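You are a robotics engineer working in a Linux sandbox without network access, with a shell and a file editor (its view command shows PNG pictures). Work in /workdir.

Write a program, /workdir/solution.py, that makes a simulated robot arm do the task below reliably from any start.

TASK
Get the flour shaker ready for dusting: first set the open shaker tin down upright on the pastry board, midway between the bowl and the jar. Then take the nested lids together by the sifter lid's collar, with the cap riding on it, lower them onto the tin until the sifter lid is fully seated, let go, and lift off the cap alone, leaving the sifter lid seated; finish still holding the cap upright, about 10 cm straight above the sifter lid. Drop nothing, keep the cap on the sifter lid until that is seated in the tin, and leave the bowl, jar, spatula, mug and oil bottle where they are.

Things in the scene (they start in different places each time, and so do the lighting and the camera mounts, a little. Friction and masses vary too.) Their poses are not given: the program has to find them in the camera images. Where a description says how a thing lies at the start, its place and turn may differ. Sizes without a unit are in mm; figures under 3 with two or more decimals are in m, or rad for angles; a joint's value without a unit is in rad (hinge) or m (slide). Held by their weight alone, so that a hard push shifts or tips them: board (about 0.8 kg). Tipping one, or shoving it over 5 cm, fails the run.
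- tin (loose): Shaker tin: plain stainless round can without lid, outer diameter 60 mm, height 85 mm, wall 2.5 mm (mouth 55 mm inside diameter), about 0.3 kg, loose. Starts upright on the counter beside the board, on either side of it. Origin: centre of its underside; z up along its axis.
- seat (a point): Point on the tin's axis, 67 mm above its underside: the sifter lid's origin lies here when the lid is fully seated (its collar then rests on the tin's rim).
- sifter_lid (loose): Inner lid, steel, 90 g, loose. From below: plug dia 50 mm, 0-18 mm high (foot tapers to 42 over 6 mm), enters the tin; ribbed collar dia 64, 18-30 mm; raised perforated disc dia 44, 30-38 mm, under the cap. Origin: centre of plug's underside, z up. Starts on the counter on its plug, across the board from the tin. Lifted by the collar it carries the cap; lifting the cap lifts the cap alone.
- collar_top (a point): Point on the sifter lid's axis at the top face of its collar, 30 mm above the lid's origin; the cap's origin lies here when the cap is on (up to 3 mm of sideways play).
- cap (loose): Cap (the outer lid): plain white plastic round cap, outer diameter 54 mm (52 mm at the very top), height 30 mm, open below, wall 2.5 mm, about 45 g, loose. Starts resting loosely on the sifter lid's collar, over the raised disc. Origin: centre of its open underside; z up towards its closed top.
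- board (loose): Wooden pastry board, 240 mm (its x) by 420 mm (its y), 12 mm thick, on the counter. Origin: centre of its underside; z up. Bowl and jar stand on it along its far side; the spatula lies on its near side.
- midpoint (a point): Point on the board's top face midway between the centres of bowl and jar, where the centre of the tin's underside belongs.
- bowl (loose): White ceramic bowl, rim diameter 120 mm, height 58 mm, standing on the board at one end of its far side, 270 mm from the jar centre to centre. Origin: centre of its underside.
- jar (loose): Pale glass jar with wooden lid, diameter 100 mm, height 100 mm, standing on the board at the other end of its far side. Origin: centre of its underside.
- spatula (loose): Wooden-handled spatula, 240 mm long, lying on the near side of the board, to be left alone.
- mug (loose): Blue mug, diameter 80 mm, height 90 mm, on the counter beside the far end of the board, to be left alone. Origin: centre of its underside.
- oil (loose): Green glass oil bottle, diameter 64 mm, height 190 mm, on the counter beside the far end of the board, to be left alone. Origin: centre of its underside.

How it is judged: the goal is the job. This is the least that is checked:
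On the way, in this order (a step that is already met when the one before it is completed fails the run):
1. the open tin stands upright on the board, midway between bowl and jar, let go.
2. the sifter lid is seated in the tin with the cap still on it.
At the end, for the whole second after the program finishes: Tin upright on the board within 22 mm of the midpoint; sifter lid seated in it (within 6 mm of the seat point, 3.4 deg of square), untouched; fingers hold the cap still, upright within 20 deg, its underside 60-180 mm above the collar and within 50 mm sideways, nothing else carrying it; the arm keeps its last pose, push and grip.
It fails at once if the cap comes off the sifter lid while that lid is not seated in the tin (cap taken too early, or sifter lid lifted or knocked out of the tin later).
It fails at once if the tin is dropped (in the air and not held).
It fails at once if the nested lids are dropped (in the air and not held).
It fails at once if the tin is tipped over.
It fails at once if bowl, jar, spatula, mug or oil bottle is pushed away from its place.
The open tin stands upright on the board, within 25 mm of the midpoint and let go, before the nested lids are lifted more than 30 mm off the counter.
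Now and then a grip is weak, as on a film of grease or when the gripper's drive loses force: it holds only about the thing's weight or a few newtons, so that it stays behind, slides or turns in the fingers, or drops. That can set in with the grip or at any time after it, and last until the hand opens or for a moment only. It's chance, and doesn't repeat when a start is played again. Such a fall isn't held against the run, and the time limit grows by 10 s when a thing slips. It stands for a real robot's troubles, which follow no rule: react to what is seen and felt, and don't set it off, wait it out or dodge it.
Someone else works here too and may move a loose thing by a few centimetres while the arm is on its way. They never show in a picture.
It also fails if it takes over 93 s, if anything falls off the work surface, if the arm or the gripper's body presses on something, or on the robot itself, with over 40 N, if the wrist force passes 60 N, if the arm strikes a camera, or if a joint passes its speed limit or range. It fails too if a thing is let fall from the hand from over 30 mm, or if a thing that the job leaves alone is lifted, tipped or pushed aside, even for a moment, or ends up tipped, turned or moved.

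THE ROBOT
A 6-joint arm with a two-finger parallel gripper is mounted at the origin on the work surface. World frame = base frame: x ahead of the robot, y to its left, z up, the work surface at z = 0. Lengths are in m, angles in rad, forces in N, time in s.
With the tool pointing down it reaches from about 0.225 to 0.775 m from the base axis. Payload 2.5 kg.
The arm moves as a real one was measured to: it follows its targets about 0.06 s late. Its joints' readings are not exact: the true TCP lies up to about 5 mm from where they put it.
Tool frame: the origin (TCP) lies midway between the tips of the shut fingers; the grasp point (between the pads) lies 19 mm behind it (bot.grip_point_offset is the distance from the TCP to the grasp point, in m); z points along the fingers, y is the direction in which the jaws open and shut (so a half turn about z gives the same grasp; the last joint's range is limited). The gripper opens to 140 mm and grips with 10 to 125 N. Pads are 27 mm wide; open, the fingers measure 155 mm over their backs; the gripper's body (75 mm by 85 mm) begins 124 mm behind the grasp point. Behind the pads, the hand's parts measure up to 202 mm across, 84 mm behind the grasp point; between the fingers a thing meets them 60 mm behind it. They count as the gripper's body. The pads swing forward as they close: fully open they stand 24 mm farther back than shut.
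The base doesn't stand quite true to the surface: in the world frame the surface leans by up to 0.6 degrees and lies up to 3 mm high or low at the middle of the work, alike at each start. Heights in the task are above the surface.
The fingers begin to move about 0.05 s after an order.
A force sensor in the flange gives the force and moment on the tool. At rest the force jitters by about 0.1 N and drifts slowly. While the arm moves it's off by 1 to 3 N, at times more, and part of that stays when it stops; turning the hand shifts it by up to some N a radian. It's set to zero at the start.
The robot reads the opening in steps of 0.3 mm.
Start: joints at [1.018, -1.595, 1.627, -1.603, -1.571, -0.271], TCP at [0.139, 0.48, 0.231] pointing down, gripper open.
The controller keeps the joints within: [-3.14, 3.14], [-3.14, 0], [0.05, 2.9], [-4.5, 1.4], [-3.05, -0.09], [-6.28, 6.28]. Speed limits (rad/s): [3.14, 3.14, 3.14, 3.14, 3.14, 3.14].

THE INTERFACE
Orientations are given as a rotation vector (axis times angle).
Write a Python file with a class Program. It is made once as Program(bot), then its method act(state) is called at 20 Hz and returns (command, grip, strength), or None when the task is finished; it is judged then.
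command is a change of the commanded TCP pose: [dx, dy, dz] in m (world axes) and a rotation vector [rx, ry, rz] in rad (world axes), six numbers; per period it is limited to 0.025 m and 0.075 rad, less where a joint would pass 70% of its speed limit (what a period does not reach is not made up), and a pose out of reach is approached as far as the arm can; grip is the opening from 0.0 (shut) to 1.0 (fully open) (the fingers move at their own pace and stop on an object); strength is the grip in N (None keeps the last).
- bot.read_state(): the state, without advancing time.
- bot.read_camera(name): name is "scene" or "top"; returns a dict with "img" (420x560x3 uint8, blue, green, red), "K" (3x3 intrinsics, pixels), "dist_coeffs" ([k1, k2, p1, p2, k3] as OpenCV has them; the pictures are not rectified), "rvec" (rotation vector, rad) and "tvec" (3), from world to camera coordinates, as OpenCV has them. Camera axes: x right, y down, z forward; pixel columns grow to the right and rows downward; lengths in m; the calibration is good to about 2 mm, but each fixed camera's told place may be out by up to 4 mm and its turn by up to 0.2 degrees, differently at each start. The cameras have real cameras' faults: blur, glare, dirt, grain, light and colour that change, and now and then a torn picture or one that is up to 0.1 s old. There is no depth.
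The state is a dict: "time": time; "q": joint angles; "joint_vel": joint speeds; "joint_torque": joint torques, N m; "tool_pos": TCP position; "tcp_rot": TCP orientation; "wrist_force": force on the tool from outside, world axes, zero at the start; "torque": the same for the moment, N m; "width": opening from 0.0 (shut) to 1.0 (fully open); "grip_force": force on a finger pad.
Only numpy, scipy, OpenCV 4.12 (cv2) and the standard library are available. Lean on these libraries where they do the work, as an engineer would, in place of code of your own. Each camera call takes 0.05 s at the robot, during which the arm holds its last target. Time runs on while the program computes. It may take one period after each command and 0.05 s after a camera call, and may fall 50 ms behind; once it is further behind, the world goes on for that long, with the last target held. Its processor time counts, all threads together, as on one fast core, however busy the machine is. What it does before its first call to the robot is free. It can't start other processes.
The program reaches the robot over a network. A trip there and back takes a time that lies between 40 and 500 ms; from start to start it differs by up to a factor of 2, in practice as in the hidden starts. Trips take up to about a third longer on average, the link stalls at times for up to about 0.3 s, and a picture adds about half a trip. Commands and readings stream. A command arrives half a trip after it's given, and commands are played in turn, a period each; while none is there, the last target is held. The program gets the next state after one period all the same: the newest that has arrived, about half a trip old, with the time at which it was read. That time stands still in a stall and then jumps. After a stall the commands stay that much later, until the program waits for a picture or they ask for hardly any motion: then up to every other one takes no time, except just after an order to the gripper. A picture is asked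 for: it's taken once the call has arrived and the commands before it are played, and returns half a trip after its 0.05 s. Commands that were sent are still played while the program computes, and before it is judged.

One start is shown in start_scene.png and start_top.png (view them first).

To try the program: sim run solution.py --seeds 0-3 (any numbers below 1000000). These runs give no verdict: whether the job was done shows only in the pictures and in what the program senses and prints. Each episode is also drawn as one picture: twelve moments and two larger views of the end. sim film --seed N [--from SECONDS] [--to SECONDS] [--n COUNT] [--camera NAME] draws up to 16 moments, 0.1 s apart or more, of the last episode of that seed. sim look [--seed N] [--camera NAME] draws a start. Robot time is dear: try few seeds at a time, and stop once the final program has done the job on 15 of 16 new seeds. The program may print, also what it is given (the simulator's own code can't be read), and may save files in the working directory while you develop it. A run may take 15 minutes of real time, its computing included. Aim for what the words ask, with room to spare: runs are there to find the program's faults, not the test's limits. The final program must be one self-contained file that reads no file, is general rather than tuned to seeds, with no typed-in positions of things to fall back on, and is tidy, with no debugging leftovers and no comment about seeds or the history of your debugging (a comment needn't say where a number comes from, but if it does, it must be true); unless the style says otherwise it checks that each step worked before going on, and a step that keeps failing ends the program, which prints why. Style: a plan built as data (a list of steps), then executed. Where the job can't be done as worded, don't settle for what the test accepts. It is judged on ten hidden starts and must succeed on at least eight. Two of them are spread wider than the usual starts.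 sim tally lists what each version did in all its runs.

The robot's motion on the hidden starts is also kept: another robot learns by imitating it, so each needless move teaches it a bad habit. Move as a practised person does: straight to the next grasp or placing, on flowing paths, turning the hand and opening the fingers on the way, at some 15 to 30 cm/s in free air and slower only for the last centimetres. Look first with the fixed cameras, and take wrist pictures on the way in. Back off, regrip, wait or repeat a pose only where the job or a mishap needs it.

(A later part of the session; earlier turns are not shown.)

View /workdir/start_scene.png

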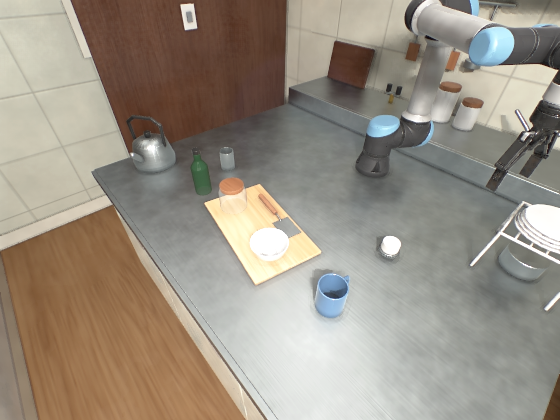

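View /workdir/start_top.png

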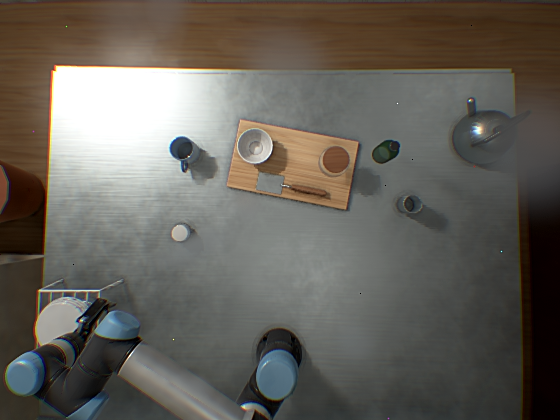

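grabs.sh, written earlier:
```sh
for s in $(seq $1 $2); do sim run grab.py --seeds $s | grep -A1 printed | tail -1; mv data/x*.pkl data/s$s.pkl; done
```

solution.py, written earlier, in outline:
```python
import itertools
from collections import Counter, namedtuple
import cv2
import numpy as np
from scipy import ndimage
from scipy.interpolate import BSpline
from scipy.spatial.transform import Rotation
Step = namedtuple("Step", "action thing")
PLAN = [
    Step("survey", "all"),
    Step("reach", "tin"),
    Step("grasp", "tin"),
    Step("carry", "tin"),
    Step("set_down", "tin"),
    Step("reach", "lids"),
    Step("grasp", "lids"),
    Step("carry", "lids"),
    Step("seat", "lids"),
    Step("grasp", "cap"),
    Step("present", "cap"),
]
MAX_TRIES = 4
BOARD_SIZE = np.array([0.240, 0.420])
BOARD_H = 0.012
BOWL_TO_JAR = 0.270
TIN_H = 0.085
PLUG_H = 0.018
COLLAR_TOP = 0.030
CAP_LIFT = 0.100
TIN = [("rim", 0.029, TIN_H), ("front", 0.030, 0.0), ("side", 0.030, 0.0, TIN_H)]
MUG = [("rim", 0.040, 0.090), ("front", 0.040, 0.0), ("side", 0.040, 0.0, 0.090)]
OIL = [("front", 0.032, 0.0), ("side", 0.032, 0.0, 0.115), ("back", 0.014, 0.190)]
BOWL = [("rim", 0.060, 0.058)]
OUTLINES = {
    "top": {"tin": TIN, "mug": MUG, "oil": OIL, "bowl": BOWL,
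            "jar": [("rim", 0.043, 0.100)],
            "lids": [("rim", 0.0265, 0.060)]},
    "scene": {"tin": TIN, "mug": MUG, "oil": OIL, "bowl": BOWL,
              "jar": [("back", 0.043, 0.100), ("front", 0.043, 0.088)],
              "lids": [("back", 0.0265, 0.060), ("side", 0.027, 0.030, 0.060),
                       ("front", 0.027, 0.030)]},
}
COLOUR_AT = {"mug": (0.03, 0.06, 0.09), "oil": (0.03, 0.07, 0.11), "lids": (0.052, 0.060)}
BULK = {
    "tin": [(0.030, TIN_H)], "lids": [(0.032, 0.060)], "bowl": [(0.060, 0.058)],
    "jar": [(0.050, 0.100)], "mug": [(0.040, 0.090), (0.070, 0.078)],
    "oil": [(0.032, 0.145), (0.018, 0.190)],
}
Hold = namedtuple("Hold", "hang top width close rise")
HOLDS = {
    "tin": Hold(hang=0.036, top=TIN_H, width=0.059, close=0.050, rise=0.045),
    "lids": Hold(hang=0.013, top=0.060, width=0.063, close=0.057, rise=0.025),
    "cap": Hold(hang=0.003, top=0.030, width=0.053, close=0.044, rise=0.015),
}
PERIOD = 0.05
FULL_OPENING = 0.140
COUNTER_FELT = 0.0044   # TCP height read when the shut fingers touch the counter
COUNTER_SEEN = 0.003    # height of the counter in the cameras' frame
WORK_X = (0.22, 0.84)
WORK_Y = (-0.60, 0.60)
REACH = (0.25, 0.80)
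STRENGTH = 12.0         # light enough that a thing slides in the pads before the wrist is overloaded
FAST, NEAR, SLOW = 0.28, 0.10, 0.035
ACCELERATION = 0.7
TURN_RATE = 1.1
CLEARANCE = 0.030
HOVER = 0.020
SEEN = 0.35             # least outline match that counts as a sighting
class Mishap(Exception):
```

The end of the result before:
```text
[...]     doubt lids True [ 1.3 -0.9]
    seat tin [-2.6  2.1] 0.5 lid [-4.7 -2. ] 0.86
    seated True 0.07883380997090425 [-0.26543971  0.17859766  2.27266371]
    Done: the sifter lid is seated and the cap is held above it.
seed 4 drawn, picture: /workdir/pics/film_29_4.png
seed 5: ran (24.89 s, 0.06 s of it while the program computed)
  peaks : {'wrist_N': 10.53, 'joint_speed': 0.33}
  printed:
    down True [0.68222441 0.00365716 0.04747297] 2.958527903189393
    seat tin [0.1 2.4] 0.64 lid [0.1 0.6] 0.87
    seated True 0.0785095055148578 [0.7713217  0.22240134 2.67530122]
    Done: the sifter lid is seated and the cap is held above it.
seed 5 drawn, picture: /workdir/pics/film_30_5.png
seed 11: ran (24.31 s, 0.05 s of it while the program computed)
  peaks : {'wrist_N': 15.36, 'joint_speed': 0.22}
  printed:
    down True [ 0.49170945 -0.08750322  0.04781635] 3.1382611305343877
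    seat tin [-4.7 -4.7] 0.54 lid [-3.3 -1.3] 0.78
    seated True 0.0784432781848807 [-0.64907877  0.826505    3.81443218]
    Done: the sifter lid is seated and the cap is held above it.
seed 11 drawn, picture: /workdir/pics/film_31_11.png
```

```bash
cd /workdir; tail -n 38 logs/1.txt; echo; tail -n 50 logs/2.txt
```

View /workdir/pics/film_26_1.png

View /workdir/pics/film_27_2.png

```text
97 5.75 grasp tin cmd 438.0 -283.3 36.0 14 pos 438.0 -283.2 35.9 o66 w96.7 g0.0 F 1.6 2.6 0.2 M 0.00 0.01
98 5.80 grasp tin cmd 438.0 -283.3 36.0 14 pos 438.0 -283.3 35.9 o61 w91.2 g0.0 F 1.5 2.1 0.5 M -0.01 0.01
99 5.84 grasp tin cmd 438.0 -283.3 36.0 14 pos 438.0 -283.3 36.0 o55 w87.4 g0.0 F 1.8 1.8 0.5 M -0.01 -0.00
100 5.91 grasp tin cmd 438.0 -283.3 36.0 14 pos 438.0 -283.3 36.0 o50 w78.9 g0.0 F 1.2 2.2 0.2 M 0.01 0.01
101 5.94 grasp tin cmd 438.0 -283.3 36.0 14 pos 438.0 -283.3 36.0 o50 w77.3 g0.0 F 1.1 2.3 0.6 M -0.00 0.02
102 6.00 grasp tin cmd 438.0 -283.3 36.0 14 pos 438.0 -283.3 36.0 o50 w71.0 g0.0 F 0.7 1.8 0.5 M -0.01 0.02
103 6.04 grasp tin cmd 438.0 -283.3 36.0 14 pos 438.0 -283.4 36.0 o50 w66.6 g0.0 F 1.4 2.2 0.1 M 0.04 0.07
104 6.10 grasp tin cmd 438.0 -283.3 36.0 14 pos 438.0 -283.4 36.0 o50 w60.3 g1.3 F -0.8 1.7 3.1 M -0.33 0.92
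105 6.15 carry tin cmd 438.0 -283.3 36.3 14 pos 438.1 -283.5 36.2 o50 w58.6 g12.1 F 0.8 2.0 2.6 M -0.13 0.33
106 6.21 carry tin cmd 438.0 -283.3 37.5 14 pos 438.1 -283.5 36.2 o50 w58.6 g12.1 F 1.0 2.0 3.1 M -0.12 0.32
107 6.25 carry tin cmd 438.0 -283.3 40.1 14 pos 438.1 -283.5 36.2 o50 w58.6 g12.1 F 0.9 2.1 3.0 M -0.14 0.32
108 6.28 carry tin cmd 438.0 -283.3 44.1 14 pos 438.1 -283.5 36.2 o50 w58.6 g12.1 F 0.9 1.9 3.1 M -0.13 0.32
109 6.35 carry tin cmd 438.0 -283.3 48.9 14 pos 438.1 -283.5 36.2 o50 w58.6 g12.1 F 0.9 1.7 2.6 M -0.13 0.33
110 6.39 carry tin cmd 438.0 -283.3 53.8 14 pos 438.1 -283.5 36.2 o50 w58.6 g12.0 F 0.8 1.8 1.5 M -0.20 0.23
111 6.45 carry tin cmd 438.0 -283.3 58.8 14 pos 437.9 -283.2 36.5 o50 w58.6 g12.4 F 1.6 2.5 -3.7 M 0.05 0.05
112 6.49 carry tin cmd 438.0 -283.3 63.8 14 pos 437.8 -283.0 37.3 o50 w58.6 g12.4 F 2.2 1.8 -4.7 M 0.03 0.06
113 6.55 carry tin cmd 438.0 -283.3 68.8 14 pos 437.7 -283.0 40.1 o50 w58.6 g12.4 F 2.0 3.9 -3.7 M 0.03 0.04
114 6.59 carry tin cmd 438.0 -283.3 73.8 14 pos 437.7 -283.0 43.2 o50 w58.6 g12.4 F 1.7 2.2 -4.1 M 0.01 0.03
115 6.65 carry tin cmd 438.0 -283.3 79.0 14 pos 437.8 -283.0 48.7 o50 w58.6 g12.4 F 1.8 2.3 -3.2 M 0.00 0.03
116 6.70 carry tin cmd 438.0 -283.2 84.7 14 pos 437.8 -283.1 53.7 o50 w58.6 g12.4 F -0.1 0.3 -2.5 M -0.00 0.03
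117 6.76 carry tin cmd 437.9 -282.6 91.6 14 pos 437.9 -283.1 59.6 o50 w58.6 g12.4 F 1.9 1.6 -2.5 M 0.01 0.03
118 6.79 carry tin cmd 437.7 -281.0 100.0 14 pos 437.9 -283.2 63.0 o50 w58.1 g16.7 F 4.0 3.4 -3.5 M 0.25 -0.84
119 6.83 carry tin cmd 437.2 -277.5 109.2 14 pos 437.9 -283.2 66.4 o50 w58.1 g12.2 F 2.2 3.1 -2.6 M 0.01 -0.29
120 6.91 carry tin cmd 436.4 -271.7 118.1 14 pos 438.1 -283.2 74.8 o50 w57.8 g12.3 F 0.0 2.5 -2.5 M 0.04 0.33
121 6.95 carry tin cmd 435.5 -263.4 125.6 14 pos 437.9 -283.2 79.2 o50 w57.5 g12.2 F 1.2 3.2 -1.0 M 0.06 -0.17
122 7.00 carry tin cmd 434.8 -256.9 129.2 14 pos 437.8 -283.0 85.0 o50 w51.2 g0.0 F 2.0 0.9 -0.5 M -0.18 0.00
123 7.05 carry tin cmd 434.6 -254.2 130.7 14 pos 437.8 -282.3 92.0 o50 w50.1 g0.0 F 3.1 1.6 -2.0 M -0.08 -0.00
124 7.10 carry tin cmd 434.6 -254.2 130.7 14 pos 437.5 -280.4 100.3 o50 w49.9 g0.0 F 0.7 2.0 -0.1 M -0.10 0.01
125 7.15 carry tin cmd 434.6 -254.2 130.7 14 pos 437.0 -276.9 109.4 o50 w49.9 g0.0 F 1.7 3.4 -0.2 M -0.17 -0.00
126 7.20 carry tin cmd 434.6 -254.2 130.7 14 pos 436.4 -271.1 118.1 o50 w49.9 g0.0 F 0.6 1.2 -0.2 M -0.18 -0.02
127 7.25 carry tin cmd 434.6 -254.2 130.7 14 pos 435.7 -263.8 125.2 o50 w49.9 g0.0 F 0.9 2.3 1.0 M 0.05 0.02
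128 7.29 carry tin cmd 434.6 -254.2 130.7 14 pos 435.3 -258.6 128.7 o50 w49.9 g0.0 F 1.5 2.5 1.4 M 0.27 0.05
129 7.36 carry tin cmd 434.6 -254.2 130.7 14 pos 434.9 -254.7 131.0 o50 w49.9 g0.0 F 0.8 2.7 1.3 M 0.15 0.02
130 7.40 carry tin cmd 434.6 -254.2 130.7 14 pos 434.8 -254.2 131.1 o50 w49.9 g0.0 F 2.0 1.8 0.3 M 0.02 0.02
131 7.42 carry tin cmd 434.6 -254.2 130.7 14 pos 434.7 -254.2 131.0 o50 w49.9 g0.0 F 1.3 1.6 0.1 M 0.02 0.01
132 7.50 carry tin cmd 434.6 -254.2 130.7 14 pos 434.6 -254.2 130.8 o50 w49.9 g0.0 F 1.2 2.1 0.4 M -0.02 0.01
133 7.55 carry tin cmd 434.6 -254.2 130.7 14 pos 434.6 -254.2 130.7 o50 w49.9 g0.0 F 1.2 1.9 0.2 M -0.00 0.02
134 7.61 carry tin cmd 434.6 -254.2 130.7 14 pos 434.6 -254.2 130.7 o50 w49.9 g0.0 F 1.2 2.2 0.2 M -0.00 0.02

63 4.52 grasp tin cmd 544.2 297.3 41.9 -4 pos 544.2 297.3 74.4 o99 w98.9 g0.0 F -1.1 0.3 2.1 M -0.01 -0.03
64 4.57 grasp tin cmd 544.2 297.3 38.7 -4 pos 544.2 297.3 69.4 o99 w98.9 g0.0 F 1.3 0.8 0.2 M -0.02 -0.01
65 4.62 grasp tin cmd 544.2 297.3 36.9 -4 pos 544.2 297.3 64.5 o99 w98.9 g0.0 F 0.9 -0.7 0.5 M -0.01 -0.01
66 4.64 grasp tin cmd 544.2 297.3 36.2 -4 pos 544.1 297.3 62.2 o99 w98.9 g0.0 F 0.6 -0.7 0.8 M -0.02 0.04
67 4.72 grasp tin cmd 544.2 297.3 36.0 -4 pos 544.2 297.3 55.3 o99 w98.9 g0.0 F 1.4 -0.5 1.4 M -0.01 -0.00
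68 4.77 grasp tin cmd 544.2 297.3 36.0 -4 pos 544.2 297.3 50.3 o94 w98.9 g0.0 F 1.3 0.3 -0.3 M -0.00 0.01
69 4.82 grasp tin cmd 544.2 297.3 36.0 -4 pos 544.2 297.3 45.5 o88 w98.9 g0.0 F 1.3 1.2 0.1 M -0.01 -0.01
70 4.87 grasp tin cmd 544.2 297.3 36.0 -4 pos 544.1 297.2 41.3 o83 w98.9 g0.0 F 0.7 -0.1 -0.3 M -0.01 0.01
71 4.88 grasp tin cmd 544.2 297.3 36.0 -4 pos 544.1 297.2 40.1 o77 w98.9 g0.0 F 1.6 -0.8 0.2 M 0.00 -0.01
72 4.96 grasp tin cmd 544.2 297.3 36.0 -4 pos 544.0 297.2 36.8 o72 w98.9 g0.0 F -0.4 -0.4 -1.1 M -0.01 0.01
73 5.02 grasp tin cmd 544.2 297.3 36.0 -4 pos 544.0 297.2 36.0 o66 w98.9 g0.0 F 0.1 0.8 -0.8 M -0.02 0.00
74 5.07 grasp tin cmd 544.2 297.3 36.0 -4 pos 544.1 297.2 35.9 o61 w96.7 g0.0 F -0.0 0.1 -0.5 M -0.01 0.00
75 5.11 grasp tin cmd 544.2 297.3 36.0 -4 pos 544.1 297.3 35.9 o55 w92.9 g0.0 F 0.6 -0.0 -0.5 M -0.01 -0.01
76 5.15 grasp tin cmd 544.2 297.3 36.0 -4 pos 544.2 297.3 36.0 o50 w88.5 g0.0 F 0.2 0.1 -0.2 M -0.01 0.00
77 5.22 grasp tin cmd 544.2 297.3 36.0 -4 pos 544.2 297.3 36.0 o50 w80.6 g0.0 F -0.1 0.2 -0.3 M -0.01 0.00
78 5.26 grasp tin cmd 544.2 297.3 36.0 -4 pos 544.2 297.3 36.0 o50 w76.4 g0.0 F 0.5 0.2 -0.1 M -0.01 0.01
79 5.32 grasp tin cmd 544.2 297.3 36.0 -4 pos 544.2 297.3 36.0 o50 w69.6 g0.0 F 0.7 0.3 -0.3 M -0.00 -0.01
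80 5.37 grasp tin cmd 544.2 297.3 36.0 -4 pos 544.4 297.3 36.1 o50 w64.1 g2.2 F 7.7 -0.7 3.3 M -0.42 -2.17
81 5.38 grasp tin cmd 544.2 297.3 36.0 -4 pos 544.5 297.3 36.2 o50 w61.9 g0.0 F -1.3 -1.2 -0.1 M -0.26 0.18
82 5.47 carry tin cmd 544.2 297.3 36.3 -4 pos 544.4 297.3 36.3 o50 w60.8 g12.2 F -0.3 0.3 3.5 M -0.11 0.02
83 5.51 carry tin cmd 544.2 297.3 37.5 -4 pos 544.4 297.3 36.3 o50 w60.8 g12.2 F -0.5 0.1 3.3 M -0.09 0.04
84 5.55 carry tin cmd 544.2 297.3 40.1 -4 pos 544.4 297.3 36.3 o50 w60.8 g12.2 F -0.3 -0.1 3.0 M -0.10 0.02
85 5.62 carry tin cmd 544.2 297.3 44.1 -4 pos 544.4 297.3 36.3 o50 w60.8 g12.2 F 0.1 0.3 1.9 M -0.03 -0.17
86 5.67 carry tin cmd 544.2 297.3 48.9 -4 pos 544.4 297.3 36.2 o50 w60.8 g12.2 F 0.3 0.2 1.7 M -0.02 -0.21
87 5.71 carry tin cmd 544.2 297.3 53.8 -4 pos 544.4 297.3 36.2 o50 w60.8 g12.2 F 0.5 0.3 2.2 M -0.02 -0.19
88 5.75 carry tin cmd 544.2 297.3 58.8 -4 pos 544.4 297.3 36.2 o50 w60.8 g12.1 F 0.6 0.1 0.4 M 0.03 -0.29
89 5.82 carry tin cmd 544.2 297.3 63.8 -4 pos 544.1 297.2 36.6 o50 w60.8 g12.3 F 0.2 0.2 -1.0 M -0.01 -0.17
90 5.87 carry tin cmd 544.2 297.3 68.8 -4 pos 544.0 297.2 38.0 o50 w60.6 g12.2 F -0.1 -1.2 -1.3 M 0.02 -0.12
91 5.92 carry tin cmd 544.2 297.3 73.8 -4 pos 543.9 297.2 40.8 o50 w60.3 g12.1 F -0.7 -0.3 -1.3 M -0.01 -0.08
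92 5.97 carry tin cmd 544.2 297.3 78.9 -4 pos 544.0 297.2 44.9 o50 w58.1 g19.8 F -0.7 0.7 -2.2 M 0.02 -0.06
93 6.02 carry tin cmd 544.1 297.1 84.7 -4 pos 544.0 297.2 49.6 o50 w58.1 g13.6 F -0.0 0.2 -2.3 M -0.02 -0.04
94 6.07 carry tin cmd 543.5 295.8 91.3 -4 pos 544.1 297.2 54.7 o50 w58.1 g12.2 F -1.2 -0.0 -0.6 M -0.01 0.03
95 6.12 carry tin cmd 542.1 292.5 98.6 -4 pos 544.1 297.2 59.7 o50 w57.8 g12.2 F -0.5 -0.3 -1.3 M -0.02 0.03
96 6.17 carry tin cmd 539.7 286.5 105.3 -4 pos 544.1 297.3 64.8 o50 w57.8 g12.2 F 0.1 -0.2 -1.0 M -0.02 0.01
97 6.22 carry tin cmd 536.4 277.9 110.8 -4 pos 544.1 297.3 69.8 o50 w57.8 g12.2 F 1.0 -0.5 -1.3 M -0.00 -0.03
98 6.27 carry tin cmd 532.6 267.0 114.9 -4 pos 544.1 297.2 74.8 o50 w57.8 g12.2 F 0.6 -2.2 -1.9 M -0.03 -0.08
99 6.31 carry tin cmd 528.7 254.5 117.7 -4 pos 544.1 297.2 79.2 o50 w57.5 g12.2 F 1.1 -0.1 -2.3 M -0.02 -0.14
100 6.36 carry tin cmd 526.5 246.5 118.8 -4 pos 543.9 296.8 85.0 o50 w51.2 g0.0 F -0.9 1.2 -1.6 M 0.05 0.01
101 6.41 carry tin cmd 525.6 243.2 119.2 -4 pos 543.2 295.3 91.6 o50 w50.1 g0.0 F 0.1 0.6 -1.1 M 0.12 -0.04
102 6.46 carry tin cmd 525.6 243.2 119.2 -4 pos 541.8 291.8 98.6 o50 w49.9 g0.0 F 0.1 1.9 0.1 M 0.16 -0.04
103 6.52 carry tin cmd 525.6 243.2 119.2 -4 pos 539.0 284.5 106.2 o50 w49.9 g0.0 F 0.8 0.2 0.3 M 0.14 -0.05
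104 6.57 carry tin cmd 525.6 243.2 119.2 -4 pos 535.7 275.5 111.6 o50 w49.9 g0.0 F 2.1 1.4 -0.5 M 0.12 -0.01
105 6.62 carry tin cmd 525.6 243.2 119.2 -4 pos 532.0 264.4 115.5 o50 w49.9 g0.0 F -0.2 -1.4 -1.0 M 0.06 0.01
106 6.65 carry tin cmd 525.6 243.2 119.2 -4 pos 529.7 256.9 117.3 o50 w49.9 g0.0 F -0.8 -2.7 -1.0 M -0.27 0.12
107 6.68 carry tin cmd 525.6 243.2 119.2 -4 pos 527.9 250.7 118.4 o50 w49.9 g0.0 F -0.7 -2.7 -1.3 M -0.41 0.15
108 6.77 carry tin cmd 525.6 243.2 119.2 -4 pos 525.9 243.4 119.5 o50 w49.9 g0.0 F 1.5 -0.9 -0.3 M -0.21 0.07
109 6.82 carry tin cmd 525.6 243.2 119.2 -4 pos 525.7 242.9 119.5 o50 w49.9 g0.0 F 1.3 0.0 0.2 M -0.06 0.02
110 6.85 carry tin cmd 525.6 243.2 119.2 -4 pos 525.6 243.0 119.4 o50 w49.9 g0.0 F 1.1 -0.3 0.3 M -0.01 0.00
111 6.92 carry tin cmd 525.6 243.2 119.2 -4 pos 525.6 243.1 119.3 o50 w49.9 g0.0 F 1.0 0.2 0.3 M -0.01 0.01
112 6.97 carry tin cmd 525.6 243.2 119.2 -4 pos 525.6 243.1 119.2 o50 w49.9 g0.0 F 0.8 0.1 0.0 M -0.01 0.01
```

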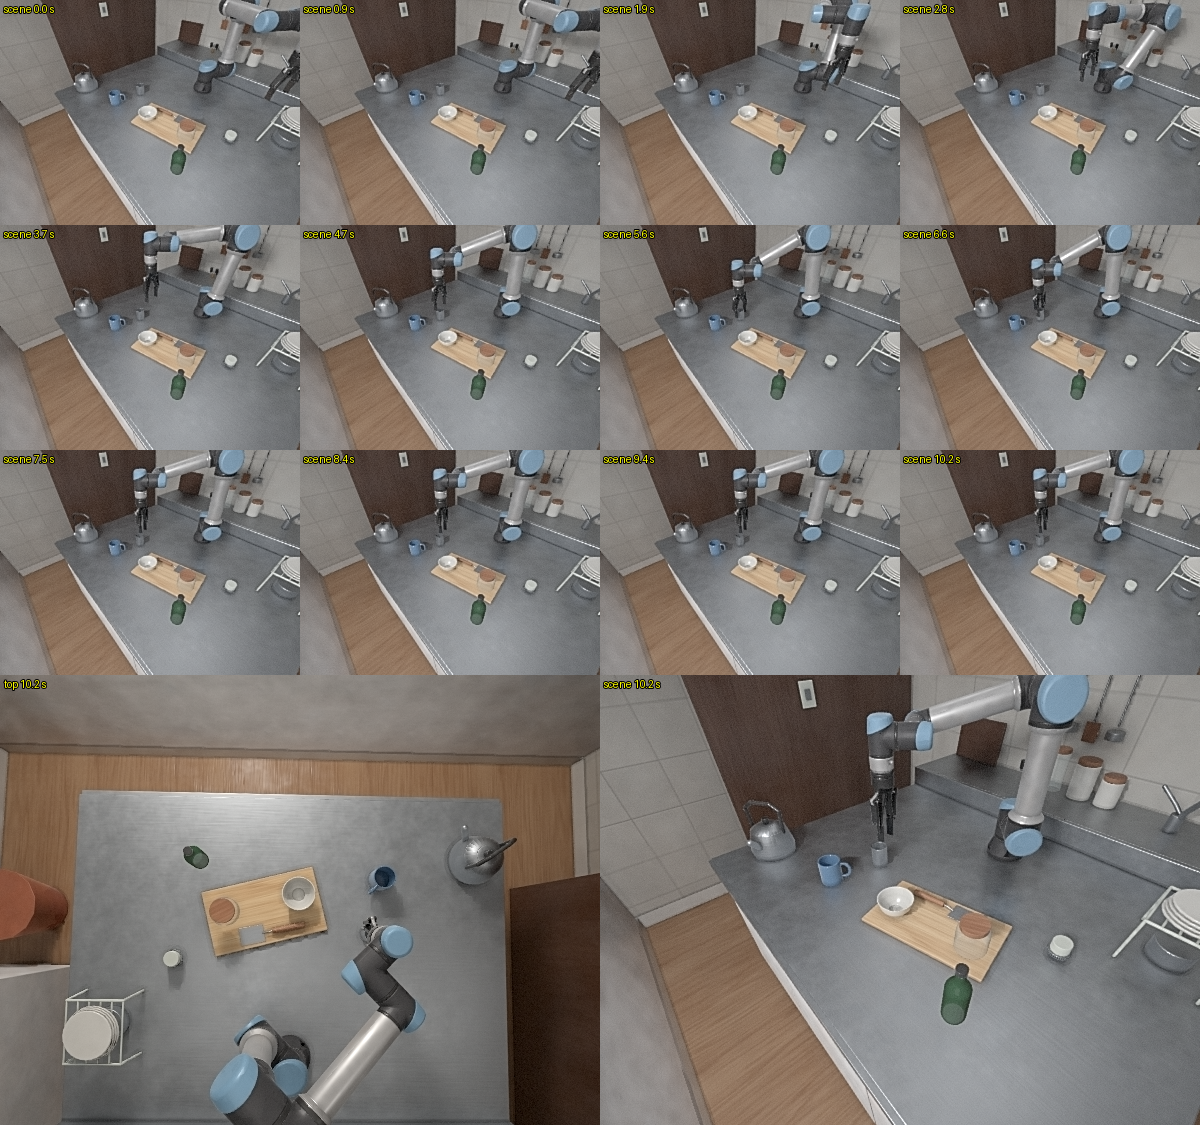

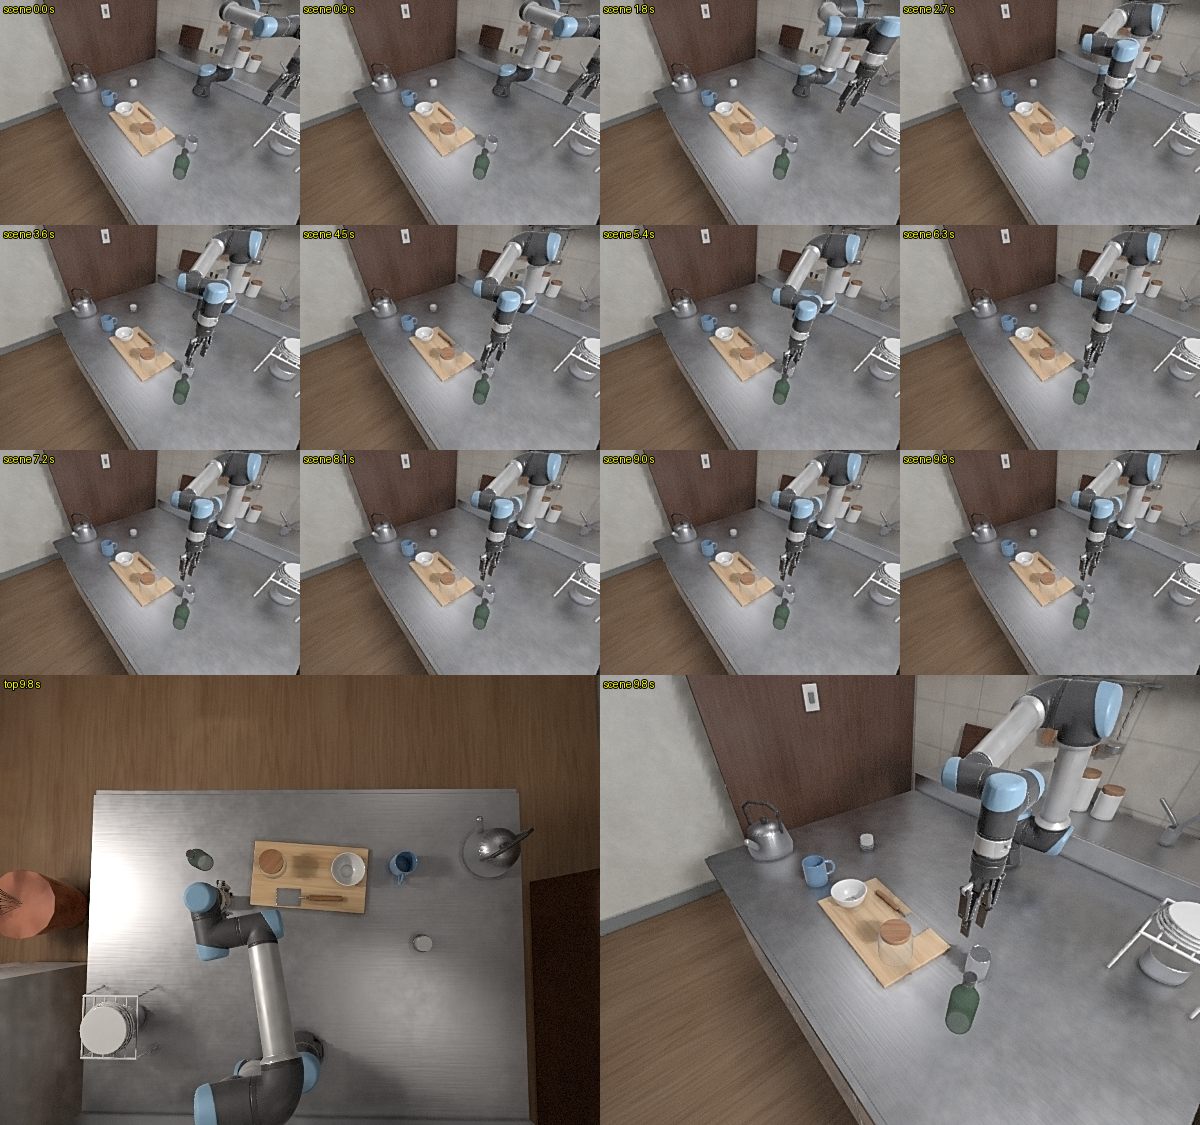

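```bash
cd /workdir; cat > hov.py <<'E'
import pickle,sys,cv2,numpy as np
from solution import *
rows=[]
for s in sys.argv[1:]:
    L,P,W=pickle.load(open(f'logs/{s}.pkl','rb'))
    r=[]
    for n,shot,i,step in P[2:]:
        v=View(n,shot);p=L[min(i,len(L)-1)][1]
        if step=='end' and n=='top':continue
        u,w=v.project(p[0],p[1],p[2]-(.09 if step=='end' else .035))
        im=cv2.resize(cv2.getRectSubPix(v.img,(60,70),(float(u),float(w))),None,fx=4,fy=4,interpolation=cv2.INTER_CUBIC)
        t=''
        if step.split()[0] in('reach','sight'):
            nm=step.split()[1];c,m=v.fit(nm,p[:2]+W['bias'][n],0,.05);t='%.2f %s'%(m,((c-p[:2]-W['bias'][n])*1e3).round())
        cv2.putText(im,f'{s} {step} {n}',(2,14),0,.5,(0,255,255),1);cv2.putText(im,t,(2,272),0,.55,(0,0,255),2)
        r.append(im)
    r=r[:8];r+=[r[0]*0]*(8-len(r));rows.append(np.hstack(r))
cv2.imwrite('z1.png',np.vstack(rows))
E
python3 hov.py 0 12 3 4 5 11
```

View /workdir/z1.png

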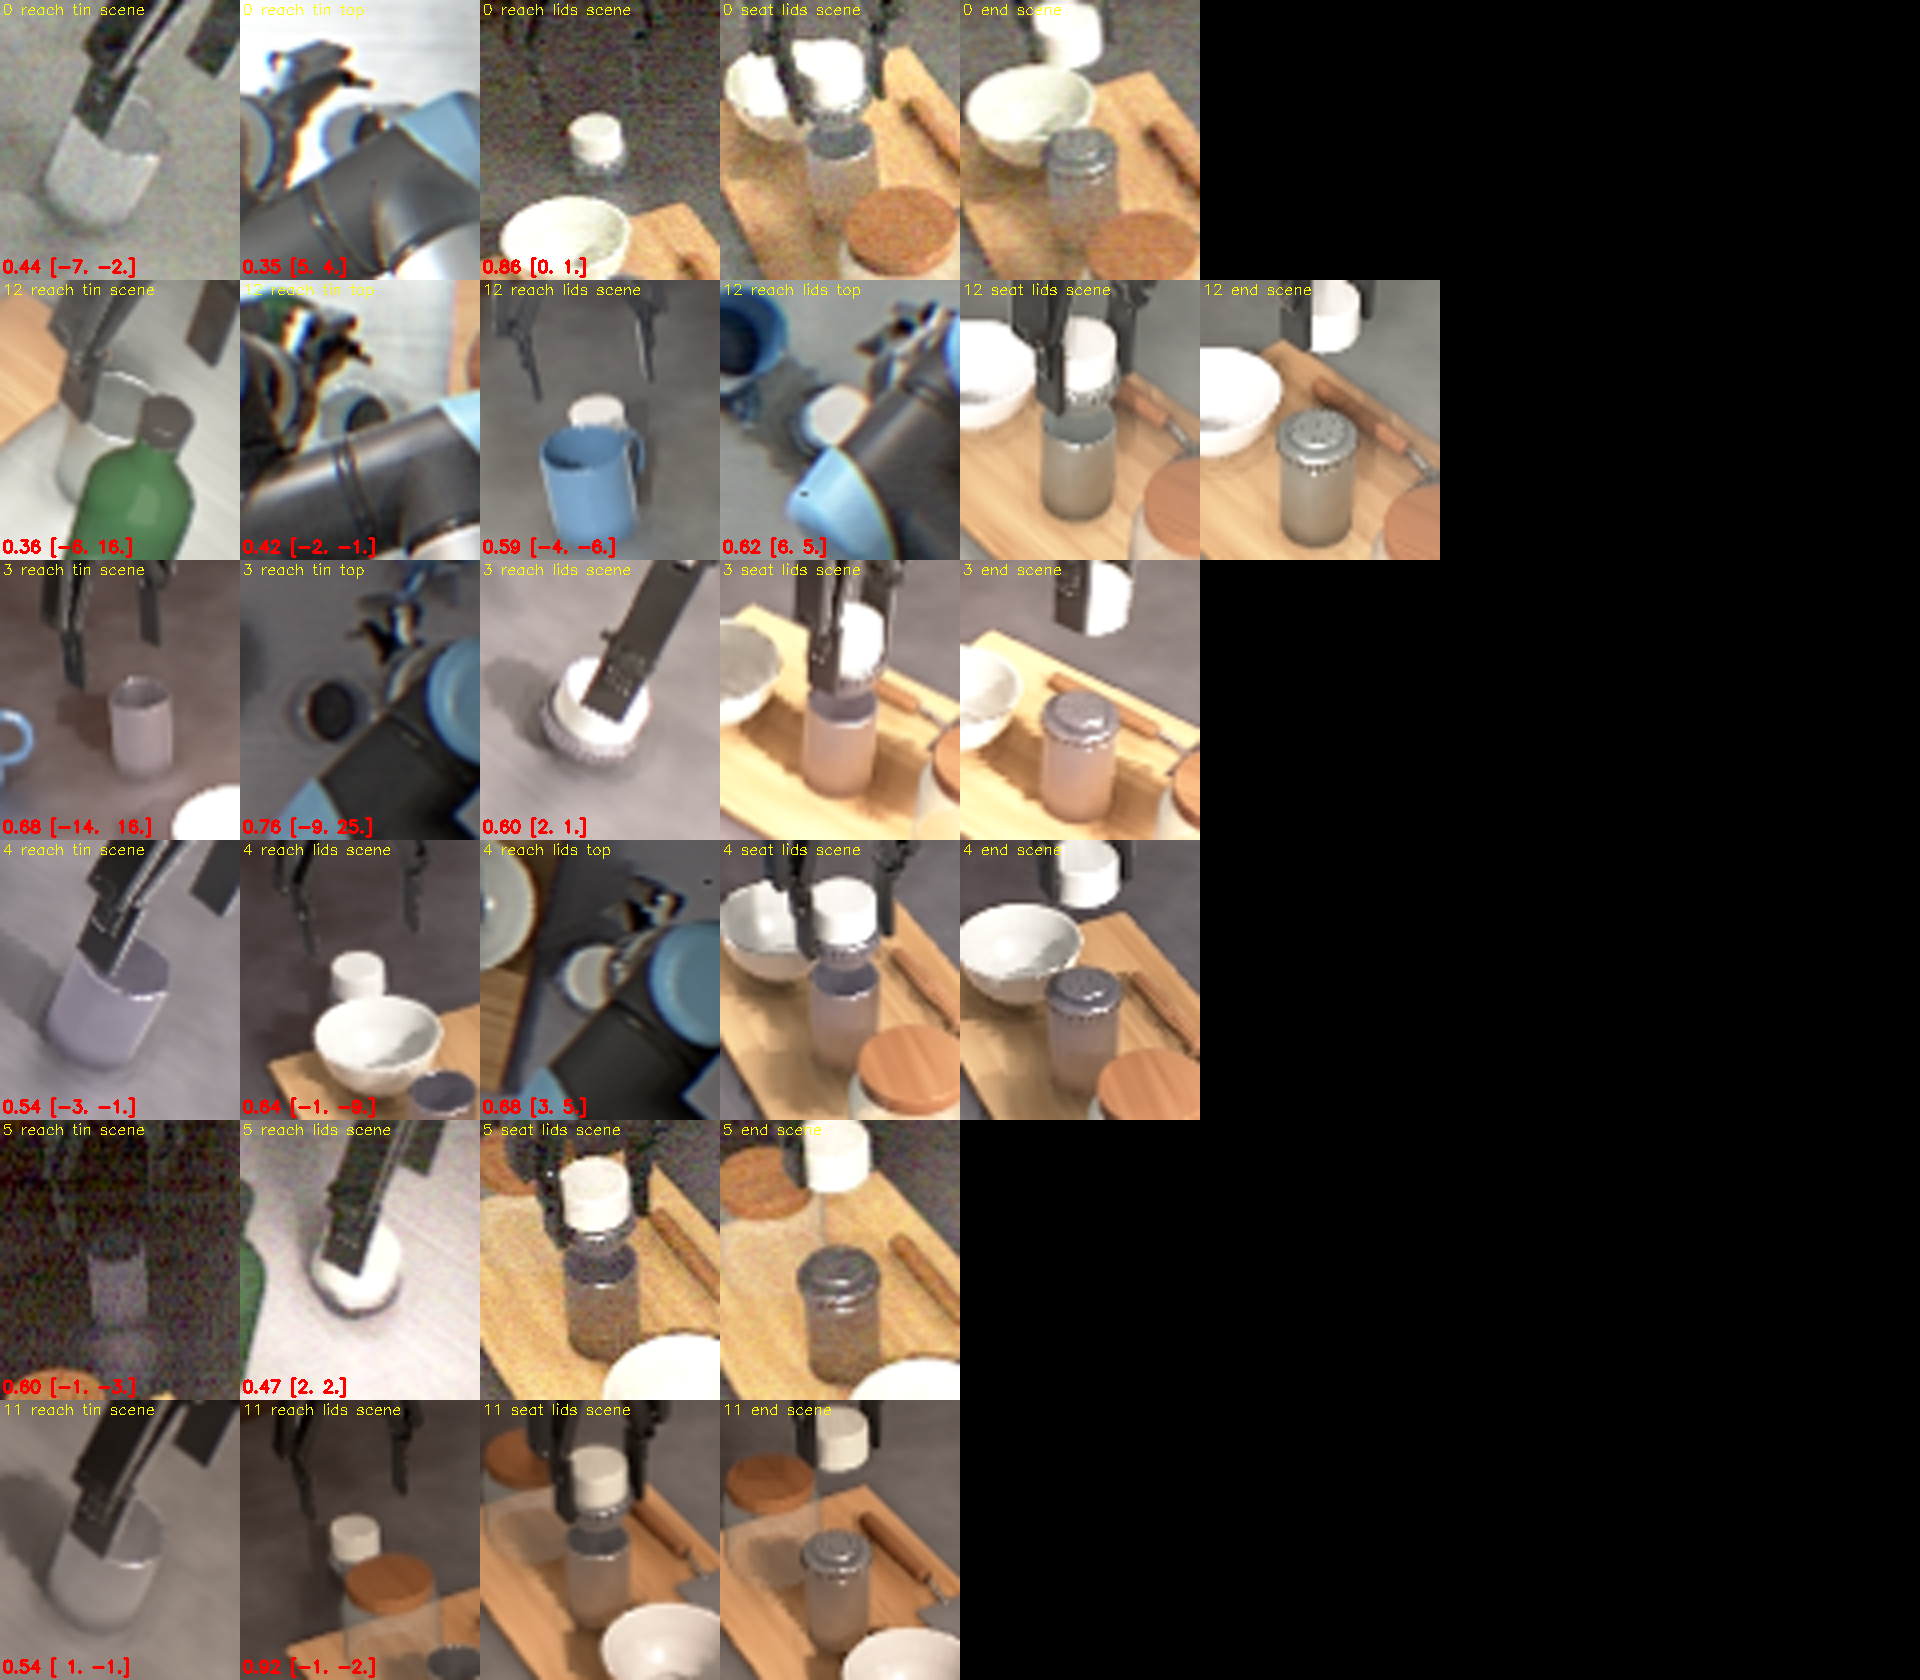

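```bash
cd /workdir; bash grabs.sh 100 123 >/dev/null; cat > t3.py <<'E'
import pickle,glob,time,numpy as np
from solution import *
np.set_printoptions(precision=1,suppress=True,linewidth=200)
R=[];ims=[]
for f in sorted(glob.glob('data/s*.pkl'),key=lambda f:int(f[6:-4])):
    d=pickle.load(open(f,'rb'));at=[]
    for k in(0,1):
        V=[View(n,d[n,k]) for n in('top','scene')]
        try:w=World(V)
        except Mishap as m: print(f,k,m);continue
        at.append(w.at);s=''
        for n,p in w.at.items():
            a,b=[v.fit(n,p+w.bias[v.camera],w.base[n]) for v in V]
            s+=' %s %.2f %.2f'%(n,a[1],b[1])
            e=V[1].eye[:2]-p;e/=np.linalg.norm(e)
            if min(a[1],b[1])>.55:R.append((n,*p,(b[0]-a[0])@e*1e3,(b[0]-a[0])@[-e[1],e[0]]*1e3))
    print(f,s,'rep %.1f'%(max(distance(at[0][n],at[-1][n]) for n in at[0])*1e3),'sep %.0f'%(1e3*distance(w.at['bowl'],w.at['jar'])),w.at['tin']*100,w.at['lids']*100)
    im=V[0].img.copy()
    for n,p in w.at.items():
        u,v=V[0].project(p[0],p[1],.05);cv2.putText(im,n[0],(int(u)-4,int(v)+4),0,.5,(0,0,255),2)
    ims.append(im[60:300,70:500])
cv2.imwrite('z1.png',np.vstack([np.hstack(ims[i:i+4]) for i in range(16,40,4)]))
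for n in 'tin lids bowl jar mug oil'.split():
    for sg in(1,-1):
        a=np.array([r[3:] for r in R if r[0]==n and r[2]*sg>0]);print(n,sg,len(a),a.mean(0),a.std(0))
E
python3 t3.py
```

View /workdir/z1.png

```text
data/s0.pkl  mug 0.70 0.58 oil 0.93 0.92 lids 0.93 0.87 tin 0.77 0.61 bowl 0.91 0.79 jar 0.93 0.78 rep 0.5 sep 269 [43.9 43.3] [ 48.3 -40. ]
data/s1.pkl  mug 0.75 0.72 oil 0.94 0.97 lids 0.90 0.95 tin 0.73 0.56 bowl 0.93 0.89 jar 0.94 0.79 rep 0.7 sep 269 [ 43.8 -28.4] [35.  42.1]
data/s2.pkl  mug 0.69 0.78 oil 0.93 0.95 lids 0.87 0.92 tin 0.73 0.57 bowl 0.89 0.87 jar 0.88 0.89 rep 0.3 sep 269 [52.8 30.5] [ 39.3 -42. ]
data/s3.pkl  mug 0.72 0.81 oil 0.92 0.97 lids 0.49 0.91 tin 0.77 0.75 bowl 0.91 0.82 jar 0.89 0.80 rep 0.5 sep 270 [ 49.7 -29.7] [42.7 44.4]
data/s4.pkl  mug 0.75 0.85 oil 0.94 0.97 lids 0.95 0.59 tin 0.78 0.68 bowl 0.94 0.74 jar 0.87 0.81 rep 0.4 sep 268 [44.2 44.6] [ 48.  -28.1]
data/s5.pkl  mug 0.77 0.75 oil 0.90 0.92 lids 0.92 0.80 tin 0.66 0.54 bowl 0.89 0.81 jar 0.91 0.81 rep 0.4 sep 271 [ 43.3 -33.3] [54.4 32.3]
data/s6.pkl  mug 0.73 0.66 oil 0.85 0.63 lids 0.82 0.77 tin 0.54 0.60 bowl 0.78 0.71 jar 0.85 0.81 rep 0.9 sep 270 [50.  45.6] [ 35.3 -29.8]
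data/s7.pkl  mug 0.84 0.84 oil 0.93 0.95 lids 0.94 0.90 tin 0.77 0.61 bowl 0.94 0.92 jar 0.88 0.86 rep 0.3 sep 270 [49.7 38.5] [ 39.3 -27.1]
data/s8.pkl  mug 0.81 0.75 oil 0.90 0.97 lids 0.86 0.82 tin 0.77 0.70 bowl 0.88 0.81 jar 0.95 0.89 rep 0.3 sep 272 [44.1 35.1] [ 40.7 -35. ]
data/s9.pkl  mug 0.62 0.83 oil 0.89 0.97 lids 0.88 0.93 tin 0.75 0.58 bowl 0.86 0.85 jar 0.79 0.83 rep 0.5 sep 269 [59.1 40.6] [ 44.  -39.7]
data/s10.pkl  mug 0.78 0.85 oil 0.94 0.97 lids 0.95 0.93 tin 0.83 0.71 bowl 0.95 0.86 jar 0.82 0.72 rep 0.3 sep 268 [47.9 32.1] [ 47.1 -31.6]
data/s11.pkl  mug 0.79 0.81 oil 0.91 0.94 lids 0.92 0.92 tin 0.65 0.65 bowl 0.88 0.89 jar 0.91 0.69 rep 0.7 sep 269 [55.8 40.9] [ 37.7 -38.7]
data/s12.pkl  mug 0.82 0.75 oil 0.95 0.94 lids 0.93 0.59 tin 0.77 0.32 bowl 0.96 0.89 jar 0.91 0.82 rep 0.4 sep 268 [56.4 34.8] [ 61.1 -37.8]
data/s13.pkl  mug 0.66 0.78 oil 0.93 0.97 lids 0.90 0.92 tin 0.65 0.74 bowl 0.88 0.81 jar 0.64 0.83 rep 0.5 sep 269 [32.4 38.9] [ 55.2 -30.9]
data/s14.pkl  mug 0.74 0.67 oil 0.93 0.75 lids 0.71 0.88 tin 0.68 0.38 bowl 0.94 0.75 jar 0.86 0.70 rep 1.2 sep 270 [ 54.8 -39.3] [52.3 41.7]
data/s15.pkl  mug 0.80 0.78 oil 0.96 0.96 lids 0.94 0.93 tin 0.78 0.67 bowl 0.92 0.93 jar 0.82 0.85 rep 1.3 sep 266 [39.  23.8] [ 59.9 -32.6]
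data/s100.pkl  mug 0.64 0.62 oil 0.90 0.91 lids 0.89 0.79 tin 0.67 0.31 bowl 0.90 0.86 jar 0.83 0.76 rep 1.7 sep 269 [ 55.3 -38.1] [56.7 37.8]
data/s101.pkl  mug 0.80 0.78 oil 0.93 0.97 lids 0.93 0.90 tin 0.81 0.66 bowl 0.95 0.88 jar 0.70 0.87 rep 0.3 sep 269 [34.6 25.7] [ 49.5 -44.1]
data/s102.pkl  mug 0.83 0.81 oil 0.89 0.73 lids 0.61 0.88 tin 0.74 0.72 bowl 0.93 0.89 jar 0.87 0.83 rep 0.4 sep 269 [ 35.6 -37.6] [53.6 47.2]
data/s103.pkl  mug 0.80 0.74 oil 0.89 0.84 lids 0.95 0.85 tin 0.77 0.76 bowl 0.91 0.77 jar 0.95 0.87 rep 0.3 sep 270 [ 42.9 -36.8] [34.2 35.8]
data/s104.pkl  mug 0.79 0.73 oil 0.91 0.90 lids 0.95 0.89 tin 0.80 0.68 bowl 0.93 0.94 jar 0.90 0.87 rep 0.5 sep 270 [41.9 32.9] [ 45.6 -34. ]
data/s105.pkl  mug 0.75 0.77 oil 0.94 0.97 lids 0.46 0.85 tin 0.73 0.59 bowl 0.93 0.91 jar 0.79 0.85 rep 0.2 sep 271 [ 55.7 -37.8] [40.  39.7]
data/s106.pkl  mug 0.79 0.80 oil 0.95 0.96 lids 0.95 0.90 tin 0.74 0.76 bowl 0.94 0.76 jar 0.91 0.87 rep 0.5 sep 269 [ 47.6 -28.1] [41.4 34.1]
data/s107.pkl  mug 0.74 0.66 oil 0.92 0.95 lids 0.86 0.79 tin 0.65 0.76 bowl 0.90 0.87 jar 0.93 0.80 rep 0.5 sep 270 [42.5 28.9] [ 55.1 -35.2]
data/s108.pkl  mug 0.76 0.82 oil 0.90 0.96 lids 0.92 0.92 tin 0.79 0.75 bowl 0.93 0.82 jar 0.86 0.83 rep 0.3 sep 269 [44.8 26.8] [ 50.9 -41.6]
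data/s109.pkl  mug 0.72 0.78 oil 0.92 0.89 lids 0.93 0.90 tin 0.78 0.69 bowl 0.90 0.87 jar 0.91 0.88 rep 1.2 sep 267 [40.2 43.4] [ 33.3 -28.7]
data/s110.pkl 0 cannot see the lids
data/s110.pkl 1 cannot see the lids
Traceback (most recent call last):
  File "/workdir/t3.py", line 17, in <module>
    print(f,s,'rep %.1f'%(max(distance(at[0][n],at[-1][n]) for n in at[0])*1e3),'sep %.0f'%(1e3*distance(w.at['bowl'],w.at['jar'])),w.at['tin']*100,w.at['lids']*100)
                                                                    ~~^^^
IndexError: list index out of range
```

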